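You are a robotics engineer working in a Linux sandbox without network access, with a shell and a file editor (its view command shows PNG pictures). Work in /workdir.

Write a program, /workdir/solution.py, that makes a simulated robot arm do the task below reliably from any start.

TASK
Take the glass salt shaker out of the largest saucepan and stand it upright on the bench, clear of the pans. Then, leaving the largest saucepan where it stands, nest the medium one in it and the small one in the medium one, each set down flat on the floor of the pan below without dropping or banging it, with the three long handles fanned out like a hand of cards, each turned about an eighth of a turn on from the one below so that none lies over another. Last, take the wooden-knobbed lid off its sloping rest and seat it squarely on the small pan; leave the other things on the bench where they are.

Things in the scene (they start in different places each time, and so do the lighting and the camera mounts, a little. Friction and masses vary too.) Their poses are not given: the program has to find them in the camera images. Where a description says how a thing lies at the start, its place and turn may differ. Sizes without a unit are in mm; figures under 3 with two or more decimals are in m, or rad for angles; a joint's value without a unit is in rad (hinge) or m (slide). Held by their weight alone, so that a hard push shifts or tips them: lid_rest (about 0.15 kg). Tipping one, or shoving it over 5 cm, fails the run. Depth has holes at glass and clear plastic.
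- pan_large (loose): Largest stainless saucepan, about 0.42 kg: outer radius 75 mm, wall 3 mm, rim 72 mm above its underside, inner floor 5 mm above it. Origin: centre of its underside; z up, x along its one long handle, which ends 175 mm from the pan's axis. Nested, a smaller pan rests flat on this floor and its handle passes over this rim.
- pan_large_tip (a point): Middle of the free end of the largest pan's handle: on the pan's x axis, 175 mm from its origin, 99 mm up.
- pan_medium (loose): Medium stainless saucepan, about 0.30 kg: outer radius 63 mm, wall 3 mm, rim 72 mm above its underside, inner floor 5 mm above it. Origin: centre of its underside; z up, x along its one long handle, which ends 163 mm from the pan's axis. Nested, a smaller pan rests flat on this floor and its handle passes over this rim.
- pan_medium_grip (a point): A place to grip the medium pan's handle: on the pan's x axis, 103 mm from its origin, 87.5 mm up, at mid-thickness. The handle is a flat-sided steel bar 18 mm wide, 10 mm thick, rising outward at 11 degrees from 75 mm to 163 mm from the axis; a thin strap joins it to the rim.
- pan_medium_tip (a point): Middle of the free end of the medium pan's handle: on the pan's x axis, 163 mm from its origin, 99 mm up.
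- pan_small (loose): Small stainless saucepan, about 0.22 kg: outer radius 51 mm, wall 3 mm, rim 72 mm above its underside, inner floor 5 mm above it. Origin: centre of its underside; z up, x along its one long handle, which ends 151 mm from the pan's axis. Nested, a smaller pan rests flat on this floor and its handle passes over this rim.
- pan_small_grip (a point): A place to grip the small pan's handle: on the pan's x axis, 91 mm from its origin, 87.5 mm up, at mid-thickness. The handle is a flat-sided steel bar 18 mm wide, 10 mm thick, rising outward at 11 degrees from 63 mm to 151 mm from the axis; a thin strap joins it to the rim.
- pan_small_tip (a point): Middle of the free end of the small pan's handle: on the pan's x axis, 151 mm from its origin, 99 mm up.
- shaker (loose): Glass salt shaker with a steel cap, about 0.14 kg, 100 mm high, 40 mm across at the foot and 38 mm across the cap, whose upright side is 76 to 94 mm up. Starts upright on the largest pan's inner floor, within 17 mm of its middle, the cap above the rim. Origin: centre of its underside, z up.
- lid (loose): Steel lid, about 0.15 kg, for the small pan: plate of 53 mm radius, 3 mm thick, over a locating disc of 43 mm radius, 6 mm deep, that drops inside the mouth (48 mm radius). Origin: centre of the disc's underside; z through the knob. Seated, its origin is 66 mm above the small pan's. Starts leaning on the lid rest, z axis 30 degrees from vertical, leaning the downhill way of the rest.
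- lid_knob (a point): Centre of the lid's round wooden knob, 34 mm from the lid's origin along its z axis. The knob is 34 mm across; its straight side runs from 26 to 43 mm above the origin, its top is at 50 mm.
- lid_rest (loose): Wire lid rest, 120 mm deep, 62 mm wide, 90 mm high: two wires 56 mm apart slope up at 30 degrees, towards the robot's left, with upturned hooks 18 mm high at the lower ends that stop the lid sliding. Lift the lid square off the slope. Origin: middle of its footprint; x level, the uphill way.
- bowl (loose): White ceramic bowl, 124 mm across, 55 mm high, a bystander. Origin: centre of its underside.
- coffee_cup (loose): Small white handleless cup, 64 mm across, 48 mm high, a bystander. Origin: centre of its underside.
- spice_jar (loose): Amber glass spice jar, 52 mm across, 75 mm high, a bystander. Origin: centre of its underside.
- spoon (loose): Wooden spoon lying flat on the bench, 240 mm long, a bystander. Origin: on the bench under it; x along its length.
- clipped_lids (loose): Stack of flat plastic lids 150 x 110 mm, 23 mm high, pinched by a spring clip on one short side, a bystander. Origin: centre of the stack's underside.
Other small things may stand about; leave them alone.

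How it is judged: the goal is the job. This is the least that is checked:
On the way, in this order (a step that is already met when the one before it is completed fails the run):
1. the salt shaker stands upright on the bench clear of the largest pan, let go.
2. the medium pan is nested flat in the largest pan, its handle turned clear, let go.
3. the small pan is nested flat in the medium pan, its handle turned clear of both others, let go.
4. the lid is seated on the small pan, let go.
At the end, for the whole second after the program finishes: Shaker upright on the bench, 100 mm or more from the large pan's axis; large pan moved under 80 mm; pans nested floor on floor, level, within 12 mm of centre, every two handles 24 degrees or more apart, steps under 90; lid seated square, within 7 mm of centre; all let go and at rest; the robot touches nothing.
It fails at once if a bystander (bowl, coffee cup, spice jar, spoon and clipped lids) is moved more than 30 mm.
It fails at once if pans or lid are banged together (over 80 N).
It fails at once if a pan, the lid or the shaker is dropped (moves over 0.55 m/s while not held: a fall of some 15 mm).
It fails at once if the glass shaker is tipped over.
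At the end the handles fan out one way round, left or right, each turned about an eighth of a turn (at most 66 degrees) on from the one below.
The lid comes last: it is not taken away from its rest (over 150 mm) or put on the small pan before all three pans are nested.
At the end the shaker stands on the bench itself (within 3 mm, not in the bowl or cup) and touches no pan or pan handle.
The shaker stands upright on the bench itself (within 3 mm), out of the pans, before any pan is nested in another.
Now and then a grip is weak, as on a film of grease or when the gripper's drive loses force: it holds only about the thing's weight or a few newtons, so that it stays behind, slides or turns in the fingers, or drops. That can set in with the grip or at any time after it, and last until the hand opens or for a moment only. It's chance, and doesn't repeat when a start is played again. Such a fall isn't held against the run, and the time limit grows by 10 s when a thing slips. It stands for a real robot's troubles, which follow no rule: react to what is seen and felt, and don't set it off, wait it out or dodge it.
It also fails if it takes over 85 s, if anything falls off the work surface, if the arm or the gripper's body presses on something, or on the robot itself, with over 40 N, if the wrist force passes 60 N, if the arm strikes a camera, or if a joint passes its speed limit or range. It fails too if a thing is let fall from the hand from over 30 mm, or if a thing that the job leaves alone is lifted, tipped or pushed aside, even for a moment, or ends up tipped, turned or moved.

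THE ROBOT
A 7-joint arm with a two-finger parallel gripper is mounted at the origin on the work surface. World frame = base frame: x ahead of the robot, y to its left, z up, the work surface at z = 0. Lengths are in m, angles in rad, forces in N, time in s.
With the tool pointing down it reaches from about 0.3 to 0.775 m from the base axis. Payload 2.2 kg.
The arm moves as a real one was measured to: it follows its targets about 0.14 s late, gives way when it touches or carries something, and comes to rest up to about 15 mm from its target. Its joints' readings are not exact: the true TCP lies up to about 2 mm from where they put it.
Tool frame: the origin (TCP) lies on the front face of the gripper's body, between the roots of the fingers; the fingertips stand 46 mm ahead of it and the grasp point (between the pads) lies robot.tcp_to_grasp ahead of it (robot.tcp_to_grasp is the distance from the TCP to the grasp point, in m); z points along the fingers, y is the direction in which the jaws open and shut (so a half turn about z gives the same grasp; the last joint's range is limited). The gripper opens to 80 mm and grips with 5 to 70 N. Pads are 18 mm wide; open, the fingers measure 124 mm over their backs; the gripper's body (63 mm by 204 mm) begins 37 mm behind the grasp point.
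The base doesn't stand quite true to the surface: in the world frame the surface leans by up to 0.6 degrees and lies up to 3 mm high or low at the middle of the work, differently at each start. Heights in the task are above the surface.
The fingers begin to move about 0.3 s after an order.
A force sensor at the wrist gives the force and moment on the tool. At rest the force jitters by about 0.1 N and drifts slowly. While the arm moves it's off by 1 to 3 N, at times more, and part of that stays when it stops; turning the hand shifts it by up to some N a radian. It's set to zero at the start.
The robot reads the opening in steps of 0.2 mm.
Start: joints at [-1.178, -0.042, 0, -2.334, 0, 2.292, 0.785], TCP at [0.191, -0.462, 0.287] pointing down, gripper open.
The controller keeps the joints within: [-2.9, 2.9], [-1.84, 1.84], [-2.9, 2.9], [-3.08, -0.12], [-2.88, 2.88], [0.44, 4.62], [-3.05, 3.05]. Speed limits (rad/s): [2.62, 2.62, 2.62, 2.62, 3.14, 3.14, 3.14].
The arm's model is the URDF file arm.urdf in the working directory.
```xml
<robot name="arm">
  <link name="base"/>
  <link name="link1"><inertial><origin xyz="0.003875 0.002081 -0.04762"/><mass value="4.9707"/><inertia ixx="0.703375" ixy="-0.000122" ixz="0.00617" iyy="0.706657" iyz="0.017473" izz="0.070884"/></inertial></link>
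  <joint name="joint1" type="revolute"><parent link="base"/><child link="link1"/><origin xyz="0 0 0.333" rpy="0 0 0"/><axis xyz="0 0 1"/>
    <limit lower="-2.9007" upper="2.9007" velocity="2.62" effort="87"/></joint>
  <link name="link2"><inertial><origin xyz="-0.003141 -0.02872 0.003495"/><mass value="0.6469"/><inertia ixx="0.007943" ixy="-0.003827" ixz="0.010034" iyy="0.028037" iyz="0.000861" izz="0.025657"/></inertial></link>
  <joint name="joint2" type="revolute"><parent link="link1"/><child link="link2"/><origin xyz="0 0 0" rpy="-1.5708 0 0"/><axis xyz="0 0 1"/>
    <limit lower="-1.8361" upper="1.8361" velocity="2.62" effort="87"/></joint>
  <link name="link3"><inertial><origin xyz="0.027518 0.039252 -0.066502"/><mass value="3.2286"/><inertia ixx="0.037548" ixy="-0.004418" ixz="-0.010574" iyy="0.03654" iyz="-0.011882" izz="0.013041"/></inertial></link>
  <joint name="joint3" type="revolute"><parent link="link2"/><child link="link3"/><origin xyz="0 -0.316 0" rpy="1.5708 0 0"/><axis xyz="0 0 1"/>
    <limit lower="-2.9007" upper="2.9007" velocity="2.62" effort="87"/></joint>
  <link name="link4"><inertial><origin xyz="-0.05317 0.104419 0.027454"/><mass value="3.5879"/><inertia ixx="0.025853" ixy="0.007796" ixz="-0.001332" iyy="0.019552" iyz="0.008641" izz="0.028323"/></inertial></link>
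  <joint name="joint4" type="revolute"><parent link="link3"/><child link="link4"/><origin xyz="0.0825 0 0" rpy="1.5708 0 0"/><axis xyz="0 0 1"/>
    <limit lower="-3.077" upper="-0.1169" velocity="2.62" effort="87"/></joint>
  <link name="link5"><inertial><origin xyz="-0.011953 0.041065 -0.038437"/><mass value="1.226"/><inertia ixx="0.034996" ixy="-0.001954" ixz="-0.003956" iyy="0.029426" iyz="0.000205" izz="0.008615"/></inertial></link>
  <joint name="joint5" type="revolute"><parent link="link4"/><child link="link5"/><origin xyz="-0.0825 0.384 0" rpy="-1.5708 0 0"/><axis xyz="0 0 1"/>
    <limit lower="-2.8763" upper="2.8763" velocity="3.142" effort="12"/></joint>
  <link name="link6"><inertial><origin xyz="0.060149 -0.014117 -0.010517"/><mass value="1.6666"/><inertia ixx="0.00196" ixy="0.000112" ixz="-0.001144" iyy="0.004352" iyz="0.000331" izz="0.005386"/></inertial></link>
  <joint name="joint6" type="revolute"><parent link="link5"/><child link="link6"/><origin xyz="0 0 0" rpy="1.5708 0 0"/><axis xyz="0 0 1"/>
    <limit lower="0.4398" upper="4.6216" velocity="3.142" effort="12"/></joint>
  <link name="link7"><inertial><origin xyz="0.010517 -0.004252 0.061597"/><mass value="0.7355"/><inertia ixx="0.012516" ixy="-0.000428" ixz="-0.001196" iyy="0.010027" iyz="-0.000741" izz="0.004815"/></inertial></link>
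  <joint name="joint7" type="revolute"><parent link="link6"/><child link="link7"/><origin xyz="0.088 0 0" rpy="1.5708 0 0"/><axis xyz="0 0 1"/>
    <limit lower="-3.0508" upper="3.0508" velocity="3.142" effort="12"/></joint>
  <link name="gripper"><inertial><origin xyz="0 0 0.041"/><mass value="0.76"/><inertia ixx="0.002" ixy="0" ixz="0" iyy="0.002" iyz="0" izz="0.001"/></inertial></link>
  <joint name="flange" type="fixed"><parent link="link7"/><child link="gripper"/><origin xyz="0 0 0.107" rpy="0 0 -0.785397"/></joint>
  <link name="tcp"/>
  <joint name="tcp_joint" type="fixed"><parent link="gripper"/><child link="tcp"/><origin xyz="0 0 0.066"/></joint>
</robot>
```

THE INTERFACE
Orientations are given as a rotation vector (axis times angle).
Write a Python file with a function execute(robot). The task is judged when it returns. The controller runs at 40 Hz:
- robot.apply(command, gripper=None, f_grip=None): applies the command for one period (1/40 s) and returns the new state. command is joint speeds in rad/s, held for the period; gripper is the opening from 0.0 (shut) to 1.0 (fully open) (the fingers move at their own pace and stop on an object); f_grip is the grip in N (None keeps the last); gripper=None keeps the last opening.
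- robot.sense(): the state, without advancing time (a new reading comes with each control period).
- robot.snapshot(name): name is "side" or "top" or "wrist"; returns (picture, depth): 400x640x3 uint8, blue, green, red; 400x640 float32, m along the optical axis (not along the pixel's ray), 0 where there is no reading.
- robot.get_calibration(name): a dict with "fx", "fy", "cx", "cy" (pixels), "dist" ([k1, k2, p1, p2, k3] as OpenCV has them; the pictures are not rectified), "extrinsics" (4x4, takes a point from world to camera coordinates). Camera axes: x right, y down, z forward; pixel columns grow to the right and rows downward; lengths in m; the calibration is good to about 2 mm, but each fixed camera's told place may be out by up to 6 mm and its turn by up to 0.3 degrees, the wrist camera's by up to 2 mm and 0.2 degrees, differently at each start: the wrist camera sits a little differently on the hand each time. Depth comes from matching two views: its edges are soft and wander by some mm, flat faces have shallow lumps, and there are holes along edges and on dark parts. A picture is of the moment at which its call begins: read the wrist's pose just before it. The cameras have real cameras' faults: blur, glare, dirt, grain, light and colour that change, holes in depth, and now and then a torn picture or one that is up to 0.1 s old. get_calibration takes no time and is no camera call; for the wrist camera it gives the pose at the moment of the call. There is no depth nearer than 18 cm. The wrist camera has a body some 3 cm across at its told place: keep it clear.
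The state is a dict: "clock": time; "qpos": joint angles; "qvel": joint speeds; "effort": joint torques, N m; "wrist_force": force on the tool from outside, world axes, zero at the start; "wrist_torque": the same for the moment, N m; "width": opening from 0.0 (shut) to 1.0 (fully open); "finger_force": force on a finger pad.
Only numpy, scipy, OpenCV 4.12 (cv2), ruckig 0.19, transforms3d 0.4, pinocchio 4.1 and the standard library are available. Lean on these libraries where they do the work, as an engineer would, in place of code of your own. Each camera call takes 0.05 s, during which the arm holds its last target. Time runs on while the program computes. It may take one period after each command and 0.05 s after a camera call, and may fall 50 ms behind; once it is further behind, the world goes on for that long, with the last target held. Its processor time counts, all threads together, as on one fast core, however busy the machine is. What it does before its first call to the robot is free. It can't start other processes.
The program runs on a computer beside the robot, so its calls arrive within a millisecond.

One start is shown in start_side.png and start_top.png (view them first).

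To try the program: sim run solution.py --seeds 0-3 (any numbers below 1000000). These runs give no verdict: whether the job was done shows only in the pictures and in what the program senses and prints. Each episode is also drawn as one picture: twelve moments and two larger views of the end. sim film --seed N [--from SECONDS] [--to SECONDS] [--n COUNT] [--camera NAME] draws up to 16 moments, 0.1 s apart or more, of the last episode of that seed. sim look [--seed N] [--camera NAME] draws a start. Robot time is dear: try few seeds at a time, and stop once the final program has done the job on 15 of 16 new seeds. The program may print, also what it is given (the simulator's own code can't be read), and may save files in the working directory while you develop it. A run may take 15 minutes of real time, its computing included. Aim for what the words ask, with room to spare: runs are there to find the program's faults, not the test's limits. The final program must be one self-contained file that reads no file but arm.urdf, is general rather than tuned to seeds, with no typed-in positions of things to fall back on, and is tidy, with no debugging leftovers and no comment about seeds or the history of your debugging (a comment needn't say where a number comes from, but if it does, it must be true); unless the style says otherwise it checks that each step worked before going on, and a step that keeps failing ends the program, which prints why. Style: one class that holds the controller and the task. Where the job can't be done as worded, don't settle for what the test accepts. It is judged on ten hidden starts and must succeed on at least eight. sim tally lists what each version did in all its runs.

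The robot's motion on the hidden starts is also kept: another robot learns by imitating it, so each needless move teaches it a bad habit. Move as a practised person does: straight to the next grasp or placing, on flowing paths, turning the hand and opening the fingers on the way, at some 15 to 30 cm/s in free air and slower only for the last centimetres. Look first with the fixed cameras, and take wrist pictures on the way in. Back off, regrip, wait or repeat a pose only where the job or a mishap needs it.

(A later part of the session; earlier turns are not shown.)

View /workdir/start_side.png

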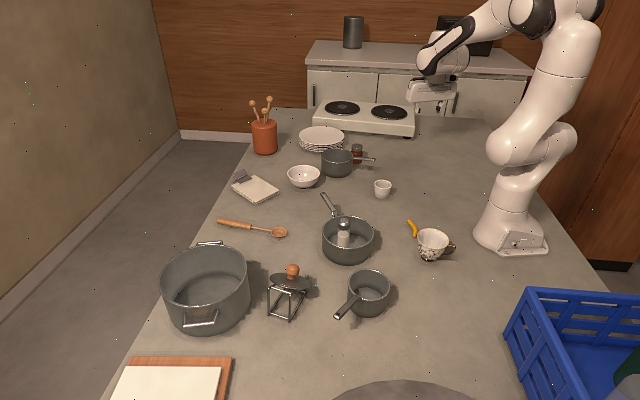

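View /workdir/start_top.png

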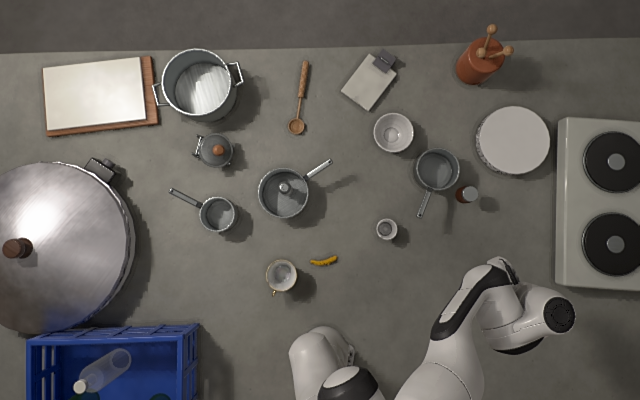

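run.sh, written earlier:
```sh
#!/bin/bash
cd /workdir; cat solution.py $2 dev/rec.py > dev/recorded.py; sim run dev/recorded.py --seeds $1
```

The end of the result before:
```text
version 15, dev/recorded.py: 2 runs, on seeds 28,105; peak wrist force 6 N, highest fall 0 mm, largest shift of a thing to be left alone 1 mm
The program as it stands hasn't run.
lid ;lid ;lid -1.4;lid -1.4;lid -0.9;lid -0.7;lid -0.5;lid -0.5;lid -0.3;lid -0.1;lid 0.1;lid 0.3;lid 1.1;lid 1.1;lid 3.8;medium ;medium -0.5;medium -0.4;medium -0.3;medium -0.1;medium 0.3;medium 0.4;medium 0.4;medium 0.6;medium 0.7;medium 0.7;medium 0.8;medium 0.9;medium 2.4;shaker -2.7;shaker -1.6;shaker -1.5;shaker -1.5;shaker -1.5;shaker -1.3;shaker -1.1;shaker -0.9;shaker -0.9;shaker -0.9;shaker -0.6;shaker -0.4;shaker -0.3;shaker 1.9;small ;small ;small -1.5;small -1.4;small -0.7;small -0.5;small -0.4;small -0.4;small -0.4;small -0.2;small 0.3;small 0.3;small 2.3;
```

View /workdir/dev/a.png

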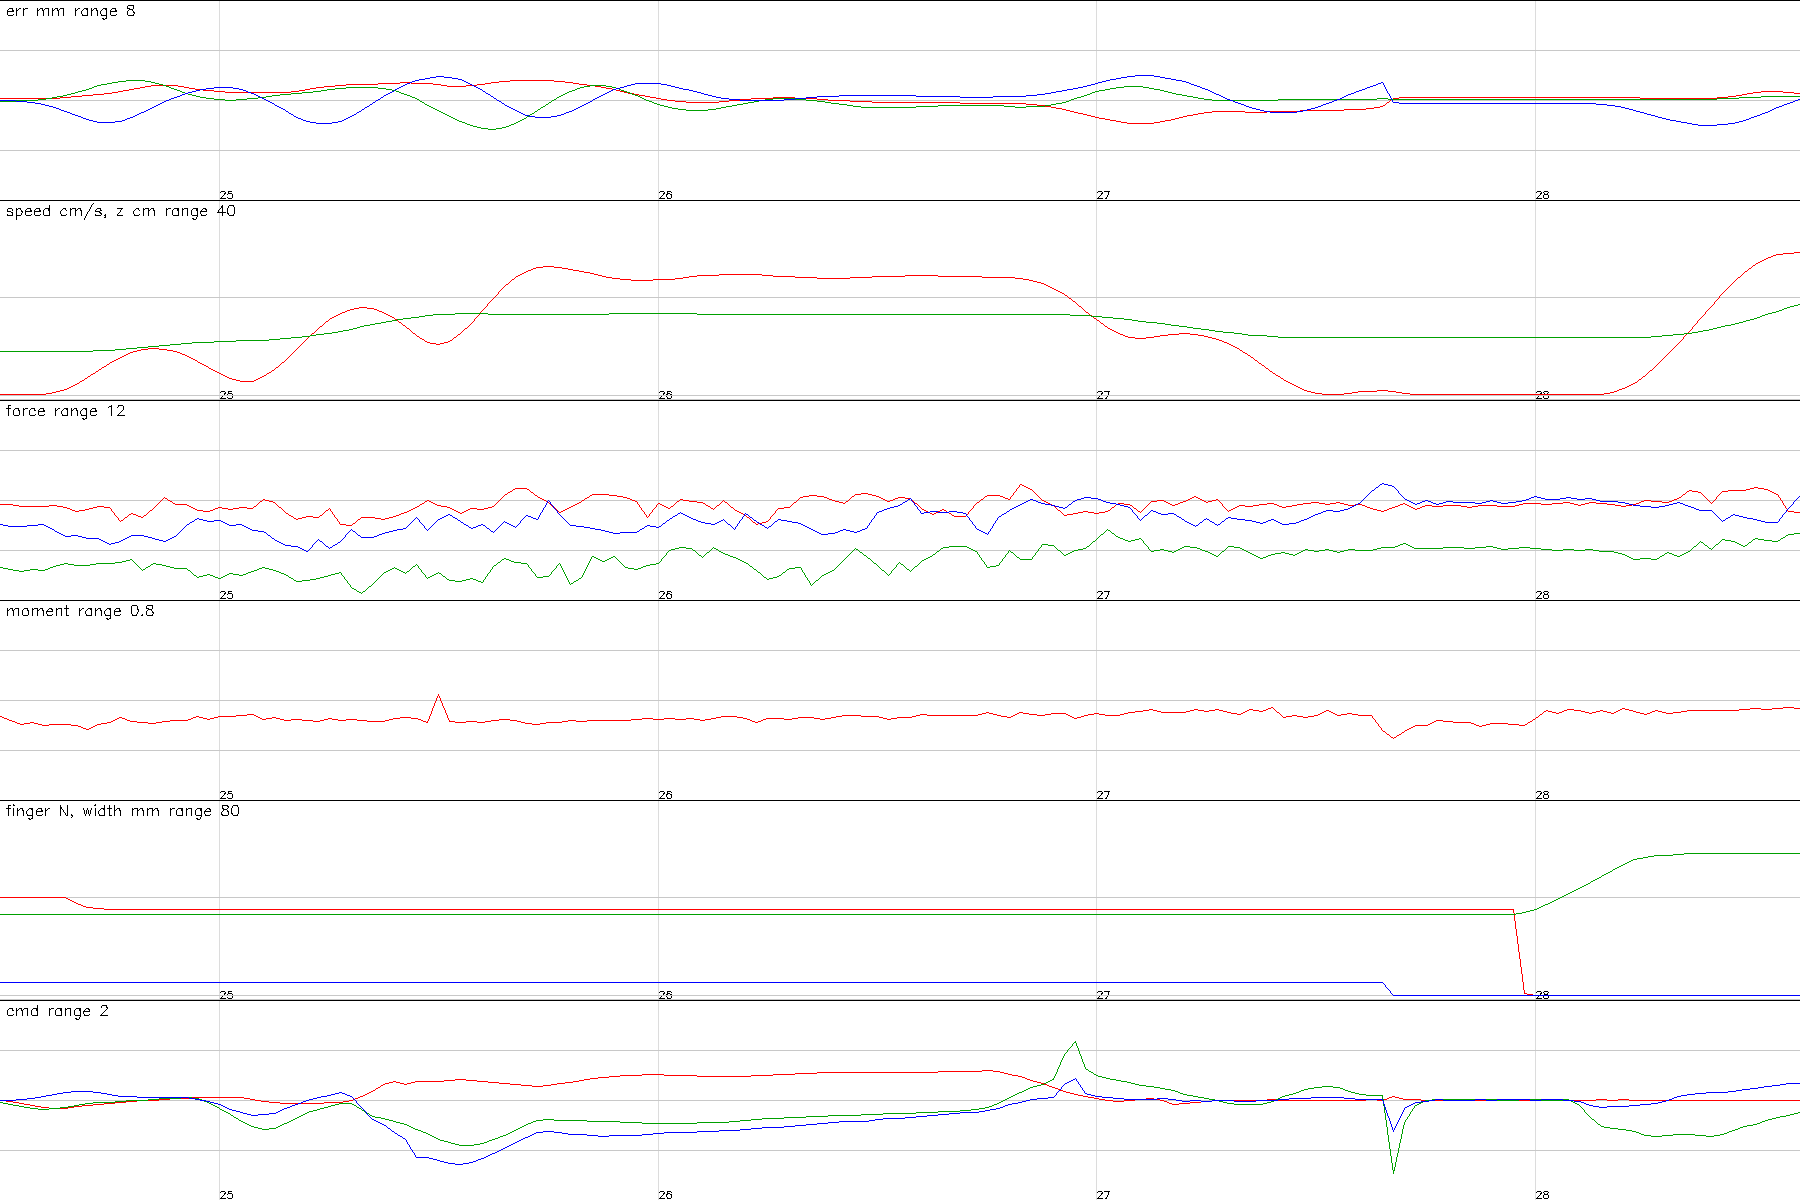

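```bash
cd /workdir && python3 - <<'E'
import pickle,numpy as np
for k in (5,6,7,25,26,27,30,31,32,34,35):
    log=pickle.load(open(f'runs/r{k}.pkl','rb'))['log']; o={}
    for s in log:
        if s['held']: o.setdefault(s['held'],[]).append(s['finger_force']/(70 if 'pan' in s['held'] else 40))
    print(k,{n:round(float(min(v)),3) for n,v in o.items()})
E
```

```text
5 {'shaker': 1.0, 'medium pan': 0.998, 'small pan': 0.999, 'lid': 1.0}
6 {'shaker': 1.0, 'medium pan': 1.0, 'small pan': 1.0, 'lid': 1.0}
7 {'shaker': 1.0, 'medium pan': 0.999, 'small pan': 0.997, 'lid': 1.0}
25 {'shaker': 1.0, 'medium pan': 1.0, 'small pan': 1.0, 'lid': 1.0}
26 {'shaker': 1.0, 'medium pan': 1.0, 'small pan': 0.999, 'lid': 1.0}
27 {'shaker': 1.0, 'medium pan': 0.999, 'small pan': 1.0, 'lid': 1.0}
30 {'shaker': 1.0, 'medium pan': 1.0, 'small pan': 1.0, 'lid': 1.0}
31 {'shaker': 1.0, 'medium pan': 0.568, 'small pan': 0.999, 'lid': 1.0}
32 {'shaker': 1.0, 'medium pan': 0.998, 'small pan': 0.999, 'lid': 0.669}
34 {'shaker': 1.0, 'medium pan': 1.0, 'small pan': 1.0, 'lid': 1.0}
35 {'shaker': 1.0, 'medium pan': 0.997, 'small pan': 0.999, 'lid': 0.877}
```

```bash
cd /workdir && PYTHONPATH=dev:$PYTHONPATH python3 - <<'E'
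from ed import *
rep('["finger_force"] > 0.7 * thing.force','["finger_force"] > 0.9 * thing.force')
save()
E
awk 'length>104{print FNR": "$0}' solution.py; sed -n '/# -* handling/,/# -* the task/p' solution.py
```

```text
499:                 matches.append((ring[self.cells_of(xy)] * handle[best], pose_at(xy, 0, np.radians(best))))
615:         bar = (out > 0.016) & (out < 0.096) & (np.abs(points[:, 2] - top) < 0.003) & (np.abs(turn) < leeway)
756:         """For each point of an outline taken straight from start to end, its least gap to the obstacles."""
760:         gaps = tree.query([self.to_world(pose, outline) for pose in poses], distance_upper_bound=enough)[0]
927:             for far, lift, heading in product(np.arange(0.012, 0.09, 0.012), lifts, np.arange(12) * np.pi / 6)]
941:             curve = [corner[0] + (corner[1] - corner[0]) * first.at_time(first.duration - seconds + t)[0][0]
1024:         if np.linalg.norm(grasp[4:]) > LEVEL or np.linalg.norm((grasp - self.destination())[:2]) > 0.025:
1155:                         and len(self.way_out(thing, self.rest, tree, self.carried_outline(thing))) == 1):
    # ------------------------------------------------------------------ handling

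    def gap(self):
        return self.state["width"] * MAX_OPENING

    def has_hold_of(self, thing):
        return abs(self.gap() - thing.width) < 0.005 and self.opening == 0

    def view_pose(self, thing, yaw):
        """The pose from which the hand looks down at a thing."""
        grip = self.to_world(thing.pose, thing.grips[0])
        return np.r_[grip[:2], max(grip[2], 0.085) + VIEW_RISE, yaw, 0, 0]

    def twist_of(self, pan):
        """The moment about the jaws' axis of a pan held out level."""
        return -np.cos(self.hold.yaw) * 9.81 * pan.mass * 0.8 * self.hold.point[0]

    def twist_felt(self, pan):
        """The last two moments at the wrist, as shares of that of the pan held out level."""
        return (np.array(self.moments)[-2:] - self.empty_moment) / self.twist_of(pan)

    def gripping_firmly(self, thing):
        return self.state["finger_force"] > 0.9 * thing.force

    def barely_lifted(self, height=0.04):
        moved = self.planned() - self.picked_at
        return np.linalg.norm(moved[:2]) < 0.03 and moved[2] < height

    def watch_hold(self):
        if not self.has_hold_of(self.held):
            raise Mishap(self.held, "slipped out of the fingers")

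    def watch_grip(self):
        """Raise a Mishap if the thing being carried has left the fingers or is giving way in them."""
        self.watch_hold()
        thing = self.held
        # The shaker and the lid hang straight from any grip: once under way, they are taken on.
        if not self.gripping_firmly(thing) and (thing.has_handle or self.barely_lifted()):
            raise Mishap(thing, "was held too weakly")
        # A pan held out by its handle twists the wrist, and that twist goes when it swings down.
        # The sensor's zero wanders as the hand turns, so the zero is followed slowly.
        aloft = self.planned()[2] > self.picked_at[2] + 0.018
        if aloft and thing.has_handle and not thing.pose[4:].any():
            felt = self.twist_felt(thing)
            if felt.max() < 0.4:
                raise Mishap(thing, "turned in the fingers")
            self.empty_moment += np.clip(0.2 * (felt[-1] - 1) * self.twist_of(thing), -0.015, 0.015)

    def pick(self, thing, hold):
        """Look at a thing on the way in, come down on it and start closing the fingers."""
        self.until(lambda: not self.legs or (self.time_left() < 1.1 and self.in_view(thing)))
        view = self.measure([thing] if self.aligned else [self.large, thing])
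        if view is None:
            raise Mishap(thing, "isn't where it was expected")
        self.until(lambda: self.time_left() < 0.7)
        grasp = self.hand_for(thing.pose, hold)
        grasp[3] = self.destination()[3] + self.wrap(grasp[3] - self.destination()[3])
        if not self.reachable(grasp):
            raise Mishap(thing, "needs another grip")
        tree = self.obstacles(thing, self.poses())
        if thing.has_handle and self.clearance(tree, self.hand_outline(thing), grasp) < 0.015:
            self.opening = thing.width + TIGHT_ROOM
        if np.linalg.norm(grasp[4:]) > LEVEL or np.linalg.norm((grasp - self.destination())[:2]) > 0.025:
            self.go(grasp + self.off_slope(grasp, 0.03))
            self.until(lambda: self.time_left() < 0.45)
        self.go(grasp, DESCENT)
        free = np.median(self.lifts)

        def watch():
            if self.lifts[-1] - free > PRESS:
                self.halt()
                self.blocked.append(grasp)
                raise Mishap(thing, "was in the fingers' way")

        self.until(lambda: self.time_left() < 0.3, watch)
        self.opening, self.grip_force = 0.0, thing.force
        self.until(lambda: not self.legs, watch)
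        self.hold, self.picked_at = hold, grasp
        self.empty_moment = np.mean(list(self.moments)[-4:])
        if not self.aligned:
            self.align_maps(view)

    def secure(self, thing):
        """Wait for the fingers to close on a thing; a weak grip is let go and taken again."""
        for _ in range(MAX_TRIES):
            self.opening = 0.0
            firm = self.until(lambda: self.gripping_firmly(thing), timeout=0.8)
            if not self.has_hold_of(thing):
                break
            if firm:
                self.held = thing
                return
            self.opening = thing.width + FINGER_ROOM
            self.until(lambda: self.gap() > thing.width + 0.005, timeout=1.0)
        raise Mishap(thing, "couldn't be gripped")

    def follow(self, path, watch):
        for pose, pace, overlap in path:
            self.go(pose, pace)
            self.until(lambda: self.time_left() < overlap, watch)

    def lower(self, thing, end, watch):
        """Lower the held thing to `end`, or until it is felt to rest. `watch` is called until it
        is over its place: from there on, down is the best way even if the grip weakens."""
        def aloft():
            over = np.linalg.norm((self.planned() - end)[:2]) < 0.004
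            self.watch_hold() if over else watch()

        free = np.median(self.lifts)
        self.go(end + 0.005 * UP, CAREFUL)
        self.until(lambda: self.time_left() < 0.2 or self.lifts[-1] - free > PRESS, aloft)
        self.settle(thing, end, min(np.median(list(self.lifts)[-5:]), free + 2))

    def settle(self, thing, end, free):
        """Creep down the last bit, until the wrist's force has risen from `free` by the thing's
        weight and a little more; while it is still too high, press harder."""
        def resting():
            low = self.hand_pose()[2] < end[2] + 0.004
            return self.lifts[-1] - free > (9.81 * thing.mass + 1.5 if low else PRESS - 2)

        self.go(end - 0.010 * UP, CREEP)
        self.until(lambda: not self.legs or resting())
        self.halt()

    def let_go(self, thing):
        """Start opening the fingers."""
        self.held = None
        self.opening = thing.width + FINGER_ROOM
        self.tick()

    def withdraw(self, thing):
        """Start rising from a thing once the fingers are off it."""
        self.until(lambda: self.gap() > thing.width + 0.006, timeout=1.5)
        self.go(self.view_pose(thing, self.destination()[3]) + 0.012 * UP)
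        self.until(lambda: self.time_left() < 0.5)

    def transfer(self, thing, steps):
        """Pick a thing up and set it down where it belongs."""
        hold, _, place = steps[0]
        self.pick(thing, hold)
        if thing is self.shaker:
            goal = self.thing_in(self.free_spot(thing, place[3], self.shaker_cost(steps[1:])), hold)
        else:
            goal = self.goal_of(thing, self.poses(), self.fan)
            turn = self.wrap(goal[3] + hold.yaw - place[3]) if thing.has_handle else 0.0
            goal[3] = place[3] + turn - hold.yaw
        end = self.hand_for(goal, hold)
        path = self.carry_path(thing, self.picked_at, end, self.carried_outline(thing))
        self.secure(thing)
        while True:
            try:
                self.follow(path, self.watch_grip)
                self.lower(thing, end, self.watch_grip)
                break
            except Mishap as mishap:
                if not self.regain(thing, goal):
                    raise
                self.report(mishap)
                end = self.hand_for(goal, self.hold)
                path = self.carry_path(thing, self.rest, end, self.carried_outline(thing))
        if thing.has_handle and self.rest[2] > end[2] + 0.008:
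            raise Mishap(thing, f"wouldn't go into the {self.below[thing].name}")
        thing.pose = goal
        self.let_go(thing)

    def confirm(self, thing):
        """Look back, on the way out, at a thing just set down."""
        self.until(lambda: self.in_view(thing), timeout=0.5)
        if self.measure([thing]) is None or not self.in_place(thing):
            raise Mishap(thing, "isn't in its place")

    # ------------------------------------------------------------------ recovery

    def report(self, mishap):
        self.tries[mishap.thing] += 1
        print(f"At {self.state['clock']:.1f} s {mishap}.")

    def inspect(self, pan):
        """Lift a pan that has slipped clear of everything and see how it lies in the fingers."""
        self.watch_hold()
        if self.rest[2] < INSPECT_HEIGHT - 0.005:
            self.go(np.r_[self.rest[:2], INSPECT_HEIGHT, self.rest[3:]], CAREFUL)
            self.until(lambda: not self.legs, self.watch_hold)
        return self.see_hold(pan)

    def regain(self, thing, goal):
        """Take on a pan that slipped a little and is gripped firmly again, as it now lies in the
        fingers. Returns whether it can be carried on to its goal like that."""
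        if not thing.has_handle or self.tries[thing] >= MAX_TRIES:
            return False
        low, tree = self.barely_lifted(), self.obstacles(thing, self.poses())
        self.brake()
        if low and not (self.gripping_firmly(thing) and self.twist_felt(thing).min() > 0.6
                        and len(self.way_out(thing, self.rest, tree, self.carried_outline(thing))) == 1):
            return False
        hold = self.inspect(thing)
        end, hand = self.hand_for(goal, hold), self.hand_outline(thing)
        if not (self.gripping_firmly(thing) and -hold.upright < MOST_DROOP and self.reachable(end)
                and self.clearance(tree, hand, end) > 0.012):
            return False
        self.hold = hold
        self.empty_moment = np.mean(list(self.moments)[-4:]) - self.twist_of(thing)
        return True

    def on_edge(self, pan, end, droop):
        """The hand's pose when a pan that will stand at hand pose `end` is up on its far edge."""
        standing = self.thing_in(end, self.hold)
        edge = np.array([-pan.radius, 0, 0])
        tipped = np.r_[self.to_world(standing, edge), standing[3], self.lean(standing[3], -droop)]
        return np.r_[self.to_world(tipped, self.hold.point - edge), end[3:]]

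    def lay_down(self, pan, end):
        """Lower a drooping pan onto its edge, then loosen the grip and let it down on that edge."""
        free = np.median(self.lifts)
        self.go(np.r_[self.destination()[:2], end[2:]], SEEK)
        self.until(lambda: not self.legs or self.lifts[-1] - free > 5, self.watch_hold)
        self.halt()
        self.grip_force = LOOSE_GRIP
        arc = np.array([self.on_edge(pan, end, droop) for droop in np.linspace(HANGING, 0, 9)])
        touch = np.array([np.interp(-self.rest[2], -arc[:, 2], column) for column in arc.T])
        arc[:, :2] += (self.rest - touch)[:2]
        way = [pose + 0.003 * UP for pose in arc[::2] if pose[2] < self.rest[2] - 0.004]
        self.follow([(pose, SEEK, 0.25) for pose in way], self.watch_hold)
        self.settle(pan, arc[-1], free)

    def put_aside(self, thing):
        """Set down a thing that is badly held: where it came from, or on the nearest bare bench."""
        if self.barely_lifted(0.07) and not (thing.has_handle and thing.pose[4:].any()):
            end = self.picked_at
            path = [(np.r_[end[:2], self.rest[2], end[3:]], CAREFUL, 0.3)]
        else:
            seen = self.inspect(thing) if thing.has_handle else self.hold
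            here, droop = self.rest, self.hold.upright - seen.upright
            self.hold = self.hold._replace(point=seen.point)
            end = self.free_spot(thing, here[3], self.distances_from(self.thing_in(here, seen)), droop)
            touch = self.on_edge(thing, end, droop)
            tree, outline = self.obstacles(thing, self.poses()), self.carried_outline(thing, droop)
            for height in max(here[2], touch[2] + 0.025) + np.arange(0, 0.18, 0.015):
                up, over = (np.r_[pose[:2], height, end[3:]] for pose in (here, touch))
                if self.clearance(tree, outline, up, over) > 0.012:
                    break
            path = [(up, CAREFUL, 0.3), (over, CAREFUL, 0.3)]
        self.follow(path, self.watch_hold)
        if thing.has_handle:
            self.lay_down(thing, end)
        else:
            self.lower(thing, end, self.watch_hold)

    def find(self, thing, heights=(0.23, 0.31, 0.39)):
        """Look for a thing from above where it should be, from higher up if need be.
        Returns whether it was found."""
        middle = self.to_world(thing.pose, thing.grips[0] / 2)
        for height in heights:
            above = np.r_[middle[:2], height, self.destination()[3], 0, 0]
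            above[3] = self.easy_yaw(above)
            while not self.reachable(above) and np.linalg.norm(above[:2]) > 0.5:
                above[:2] *= 0.97
            self.go(above)
            self.until(lambda: not self.legs)
            if self.search(thing, self.wrist_view()) and self.measure([thing]) is not None:
                return True
        return False

    def check_nest(self, top):
        """Find the uppermost pan of the nest again; the pans under it have gone with it."""
        before = top.pose
        if not self.in_view(top) or self.measure([top], pictures=4) is None:
            self.find(top, heights=[0.25])
        top.pose[2] = before[2]
        for pan in self.things[:self.things.index(top)]:
            pan.pose[:2] += (top.pose - before)[:2]

    def recover(self, thing):
        """After a mishap: empty the hand safely, and find the thing and any pan it may have nudged."""
        self.brake()
        by_nest = thing in self.below and np.linalg.norm((self.rest - self.large.pose)[:2]) < 0.25
        if self.held:
            try:
                self.watch_hold()
                self.put_aside(thing)
                thing.pose = self.thing_in(self.rest, self.hold)
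            except Mishap:
                self.brake()
                if np.linalg.norm((self.rest - self.picked_at)[:2]) > 0.03:
                    below = self.thing_in(self.rest, self.hold)
                    thing.pose = np.r_[below[:2], self.bench @ [*below[:2], 1], below[3], 0, 0]
        self.let_go(thing)
        self.until(lambda: self.gap() > thing.width + 0.010, timeout=1.5)
        here = self.destination()
        self.go(np.r_[here[:2], max(here[2], 0.2), here[3], 0, 0])
        self.until(lambda: self.time_left() < 0.4)
        self.opening = MAX_OPENING
        if not self.find(thing):
            raise Failure(f"the {thing.name} is lost, or lies so that it can't be picked up")
        if by_nest and not self.in_place(thing):
            self.check_nest(self.below[thing])

    @staticmethod
    def easy_yaw(hand):
        """The nearest yaw that keeps the last joint well inside its range."""
        middle = np.arctan2(hand[1], hand[0]) + np.pi / 4
        return np.clip(hand[3], middle - 2.7, middle + 2.7)

    # ------------------------------------------------------------------ the task
```

```bash
cd /workdir && PYTHONPATH=dev:$PYTHONPATH python3 - <<'E'
from ed import *
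rep("""        by_nest = thing in self.below and np.linalg.norm((self.rest - self.large.pose)[:2]) < 0.25
""","""        by_nest = (thing in self.below and np.linalg.norm((self.rest - self.large.pose)[:2]) < 0.25
                   and not (self.held and self.barely_lifted(0.07)))
""")
rep("""                best = np.argmax(handle)
                matches.append((ring[self.cells_of(xy)] * handle[best], pose_at(xy, 0, np.radians(best))))
""","""                matches.append((ring[self.cells_of(xy)] * handle.max(),
                                pose_at(xy, 0, np.radians(handle.argmax()))))
""")
rep("""        bar = (out > 0.016) & (out < 0.096) & (np.abs(points[:, 2] - top) < 0.003) & (np.abs(turn) < leeway)
""","""        bar = ((out > 0.016) & (out < 0.096) & (np.abs(points[:, 2] - top) < 0.003)
               & (np.abs(turn) < leeway))
""")
rep("For each point of an outline taken straight from start to end, its least gap to the obstacles.","Each point's least gap to the obstacles, for an outline taken straight from start to end.")
rep("""        poses = np.linspace(start, end, int(np.ceil(travel / step)) + 1)
        gaps = tree.query([self.to_world(pose, outline) for pose in poses], distance_upper_bound=enough)[0]
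        return gaps.min(axis=0, initial=enough)
""","""        points = [self.to_world(pose, outline)
                  for pose in np.linspace(start, end, int(np.ceil(travel / step)) + 1)]
        return tree.query(points, distance_upper_bound=enough)[0].min(axis=0, initial=enough)
""")
rep("""        ways = [[lift] for lift in lifts] + [
            [lift, lift + np.r_[far * axes @ [np.cos(heading), np.sin(heading), 0], 0, 0, 0]]
            for far, lift, heading in product(np.arange(0.012, 0.09, 0.012), lifts, np.arange(12) * np.pi / 6)]
""","""        asides = [np.r_[axes @ [np.cos(heading), np.sin(heading), 0], 0, 0, 0]
                  for heading in np.radians(np.arange(0, 360, 30))]
        ways = [[lift] for lift in lifts]
        ways += [[lift, lift + far * aside]
                 for far, lift, aside in product(np.arange(0.012, 0.09, 0.012), lifts, asides)]
""")
rep("""            curve = [corner[0] + (corner[1] - corner[0]) * first.at_time(first.duration - seconds + t)[0][0]
""","""            curve = [corner[0]
                     + (corner[1] - corner[0]) * first.at_time(first.duration - seconds + t)[0][0]
""")
rep("""        if np.linalg.norm(grasp[4:]) > LEVEL or np.linalg.norm((grasp - self.destination())[:2]) > 0.025:
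""","""        sideways = np.linalg.norm((grasp - self.destination())[:2])
        if np.linalg.norm(grasp[4:]) > LEVEL or sideways > 0.025:
""")
rep("""        if low and not (self.gripping_firmly(thing) and self.twist_felt(thing).min() > 0.6
                        and len(self.way_out(thing, self.rest, tree, self.carried_outline(thing))) == 1):
            return False
""","""        if low:
            hemmed_in = len(self.way_out(thing, self.rest, tree, self.carried_outline(thing))) > 1
            if hemmed_in or not self.gripping_firmly(thing) or self.twist_felt(thing).min() < 0.6:
                return False
""")
save()
E
for i in 0 1 2 3 4; do OMP_NUM_THREADS=1 python3 dev/t3.py $((i*10)) $((i*10+10)) > /tmp/t3_$i.txt & done; wait; cat /tmp/t3_?.txt | grep -E "EXC|fan +-?(37|53)|n[45]|\|(me|sm|li) +([0-9]|1[0-4]) |g(66|84)"
sim run solution.py --seeds 200-203 | tee /tmp/o.txt; python3 dev/ends.py $(grep -o '/workdir/pics/[^ ]*png' /tmp/o.txt); sim tally | tail -1
```

View /workdir/dev/a.png

```text
3 0.36s fan -45 det0.51 |sh 20 20 n2 h174 up 6 |me 20 18 n4 h215 up19 g34 |sm 20 20 n2 h190 up20 g48 |li 20 17 n3 h145 up20 L
21 0.97s fan  53 det0.49 |sh 18 19 n2 h200 up 6 |me 20 18 n2 h222 up20 g34 |sm 20 20 n2 h214 up20 g48 |li 20 19 n3 h153 up20
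39 0.20s fan -45 det0.48 |sh 19 19 n2 h183 up 6 |me 20 18 n4 h204 up13 g34 |sm 20 20 n2 h196 up20 g48 |li 20 19 n3 h183 up20
seed 200: ran (29.12 s, 0.59 s of it while the program computed)
  peaks (forces smoothed over 0.04 s; joint_speed as a share of its limit): {'wrist_N': 5.85, 'joint_speed': 0.76}
seed 201: ran (27.27 s, 0.72 s of it while the program computed)
  peaks (forces smoothed over 0.04 s; joint_speed as a share of its limit): {'wrist_N': 5.4, 'joint_speed': 0.67}
seed 202: ran (29.01 s, 0.68 s of it while the program computed)
  peaks (forces smoothed over 0.04 s; joint_speed as a share of its limit): {'wrist_N': 12.57, 'joint_speed': 0.64}
seed 203: ran (29.19 s, 0.74 s of it while the program computed)
  peaks (forces smoothed over 0.04 s; joint_speed as a share of its limit): {'wrist_N': 5.56, 'joint_speed': 0.8}
seed 200 drawn, picture: /workdir/pics/film_101_200.png
seed 201 drawn, picture: /workdir/pics/film_101_201.png
seed 202 drawn, picture: /workdir/pics/film_101_202.png
seed 203 drawn, picture: /workdir/pics/film_101_203.png
4 run
version 16, solution.py as it stands: 4 runs, on seeds 200-203; peak wrist force 13 N, highest fall 0 mm, largest shift of a thing to be left alone 4 mm
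```

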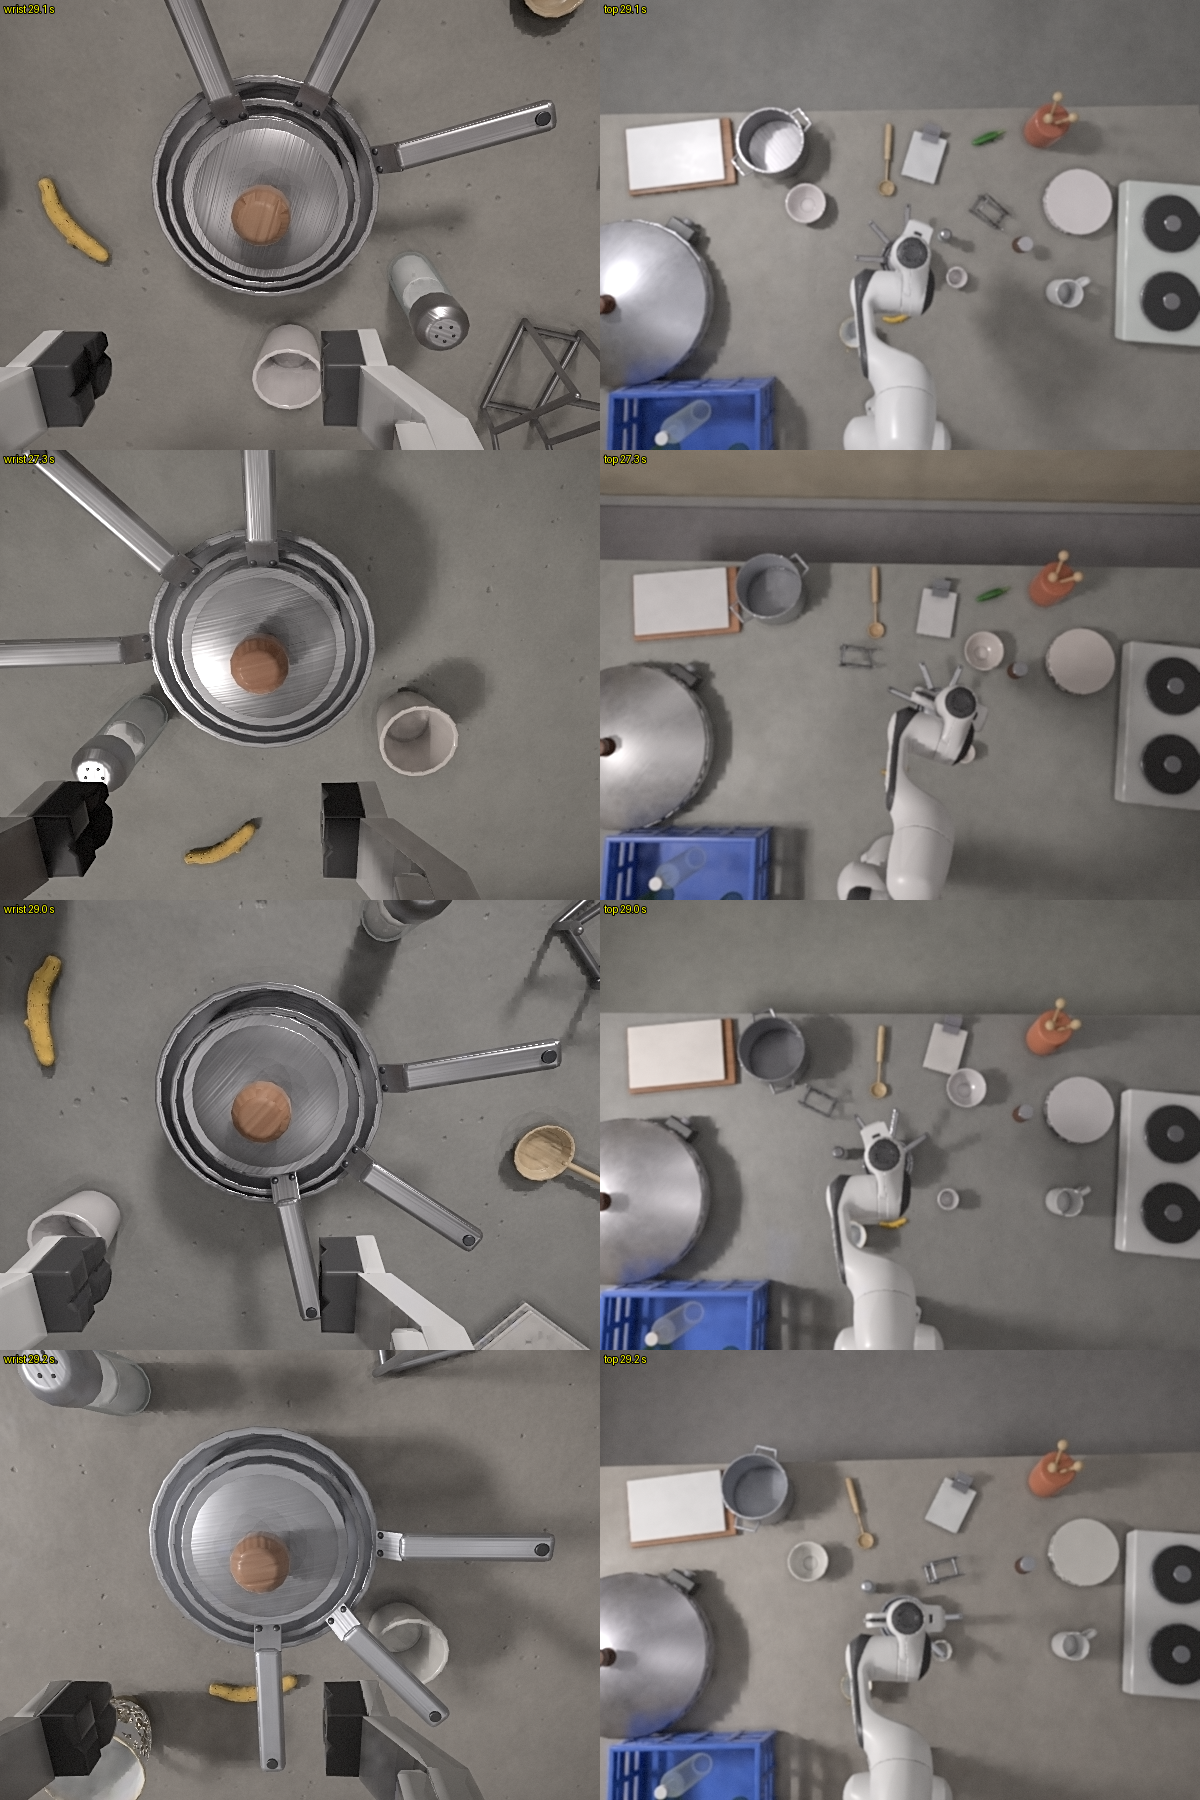

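```bash
cd /workdir && dev/run.sh 202 ; python3 dev/plot.py 36; grep -v " fit " ev/r36.txt | cut -c1-170 | tail -9;  grep "fit \['lid" ev/r36.txt | head -3; sim tally | tail -1
```

View /workdir/dev/a.png

```text
seed 202: ran (29.89 s, 0.32 s of it while the program computed)
  peaks (forces smoothed over 0.04 s; joint_speed as a share of its limit): {'wrist_N': 5.94, 'joint_speed': 0.74}
  printed:
    At 11.5 s the medium pan was held too weakly.
    record 36 pics 28 final (from large): [  1.   -1.5   5.4 -45.4] [  1.8  -0.8  10.1 -90.6] [ 41.1 152.2   0.5 -35. ] [   1.5    0.1   76.1 -165. ]
seed 202 drawn, picture: /workdir/pics/film_102_202.png
1 run
 19.22- 20.54 lower ['small pan'] 113ms (None, ([-0.6,  0.4, -0.8]))
 20.57- 20.57 plan [] 28ms (np.float64(-45.0), [([50., 50.])])
 20.57- 21.49 withdraw ['small pan'] 61ms 
 21.94- 24.09 pick ['lid'] 296ms 
 24.09- 24.09 carry_path ['lid'] 49ms [(([628.3, 190.4, 104.9]), 0.25), (([628.3, 190.4, 166.7]), 0.5), (([452.7,   7.4, 166.7]), 0.5)]
 24.09- 24.37 secure ['lid'] 20ms 
 24.37- 26.02 follow [] 136ms 
 26.02- 27.12 lower ['lid'] 102ms (None, ([-0.6,  0.4,  0.7]))
 27.14- 28.07 withdraw ['lid'] 67ms 
 22.57- 22.57 fit ['lid'] 19ms (555, ([ 641.1,  217.8,   54.1, -114.6,   28. ,  -12.8]))
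 22.67- 22.67 fit ['lid'] 12ms (810, ([ 640.9,  217.8,   54.1, -114.6,   27.9,  -12.8]))
 22.77- 22.77 fit ['lid'] 19ms (847, ([ 640.5,  217.6,   54. , -114.7,   27.5,  -12.6]))
version 17, dev/recorded.py: 1 runs, on seeds 202; peak wrist force 6 N, highest fall 0 mm, largest shift of a thing to be left alone 0 mm
```

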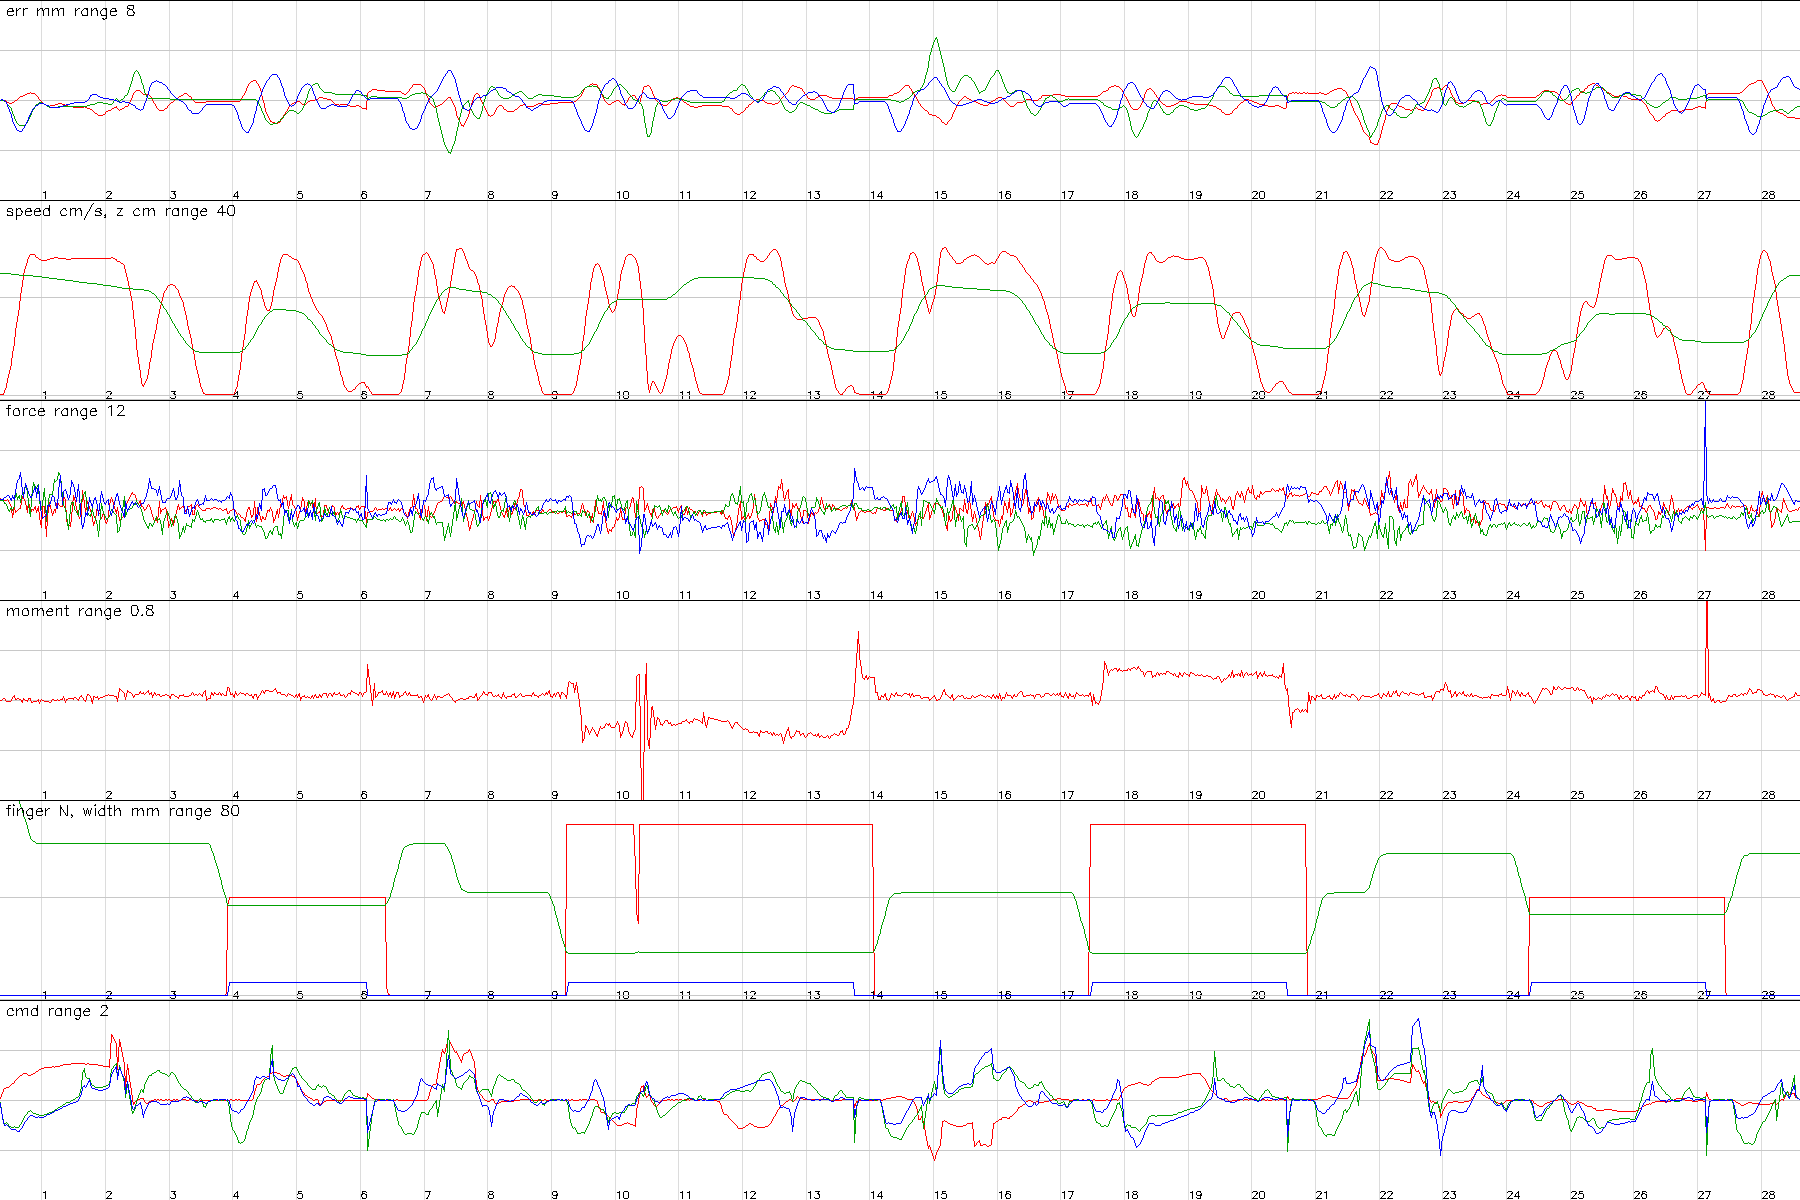

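```bash
cd /workdir && sim run solution.py --seeds 204-207 | tee /tmp/o.txt; python3 dev/ends.py $(grep -o '/workdir/pics/[^ ]*png' /tmp/o.txt); sim tally | grep "as it stands"
```

View /workdir/dev/a.png

```text
seed 204: ran (29.95 s, 0.78 s of it while the program computed)
  peaks (forces smoothed over 0.04 s; joint_speed as a share of its limit): {'wrist_N': 5.34, 'joint_speed': 0.68}
  printed:
    At 11.3 s the medium pan was held too weakly.
seed 205: ran (29.05 s, 0.62 s of it while the program computed)
  peaks (forces smoothed over 0.04 s; joint_speed as a share of its limit): {'wrist_N': 4.71, 'joint_speed': 0.33}
seed 206: ran (29.89 s, 0.64 s of it while the program computed)
  peaks (forces smoothed over 0.04 s; joint_speed as a share of its limit): {'wrist_N': 5.22, 'joint_speed': 0.8}
seed 207: ran (29.6 s, 1.23 s of it while the program computed)
  peaks (forces smoothed over 0.04 s; joint_speed as a share of its limit): {'wrist_N': 5.53, 'joint_speed': 0.79}
seed 204 drawn, picture: /workdir/pics/film_106_204.png
seed 205 drawn, picture: /workdir/pics/film_106_205.png
seed 206 drawn, picture: /workdir/pics/film_106_206.png
seed 207 drawn, picture: /workdir/pics/film_106_207.png
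4 run
version 16, solution.py as it stands: 8 runs, on seeds 200-207; peak wrist force 13 N, highest fall 0 mm, largest shift of a thing to be left alone 4 mm
```

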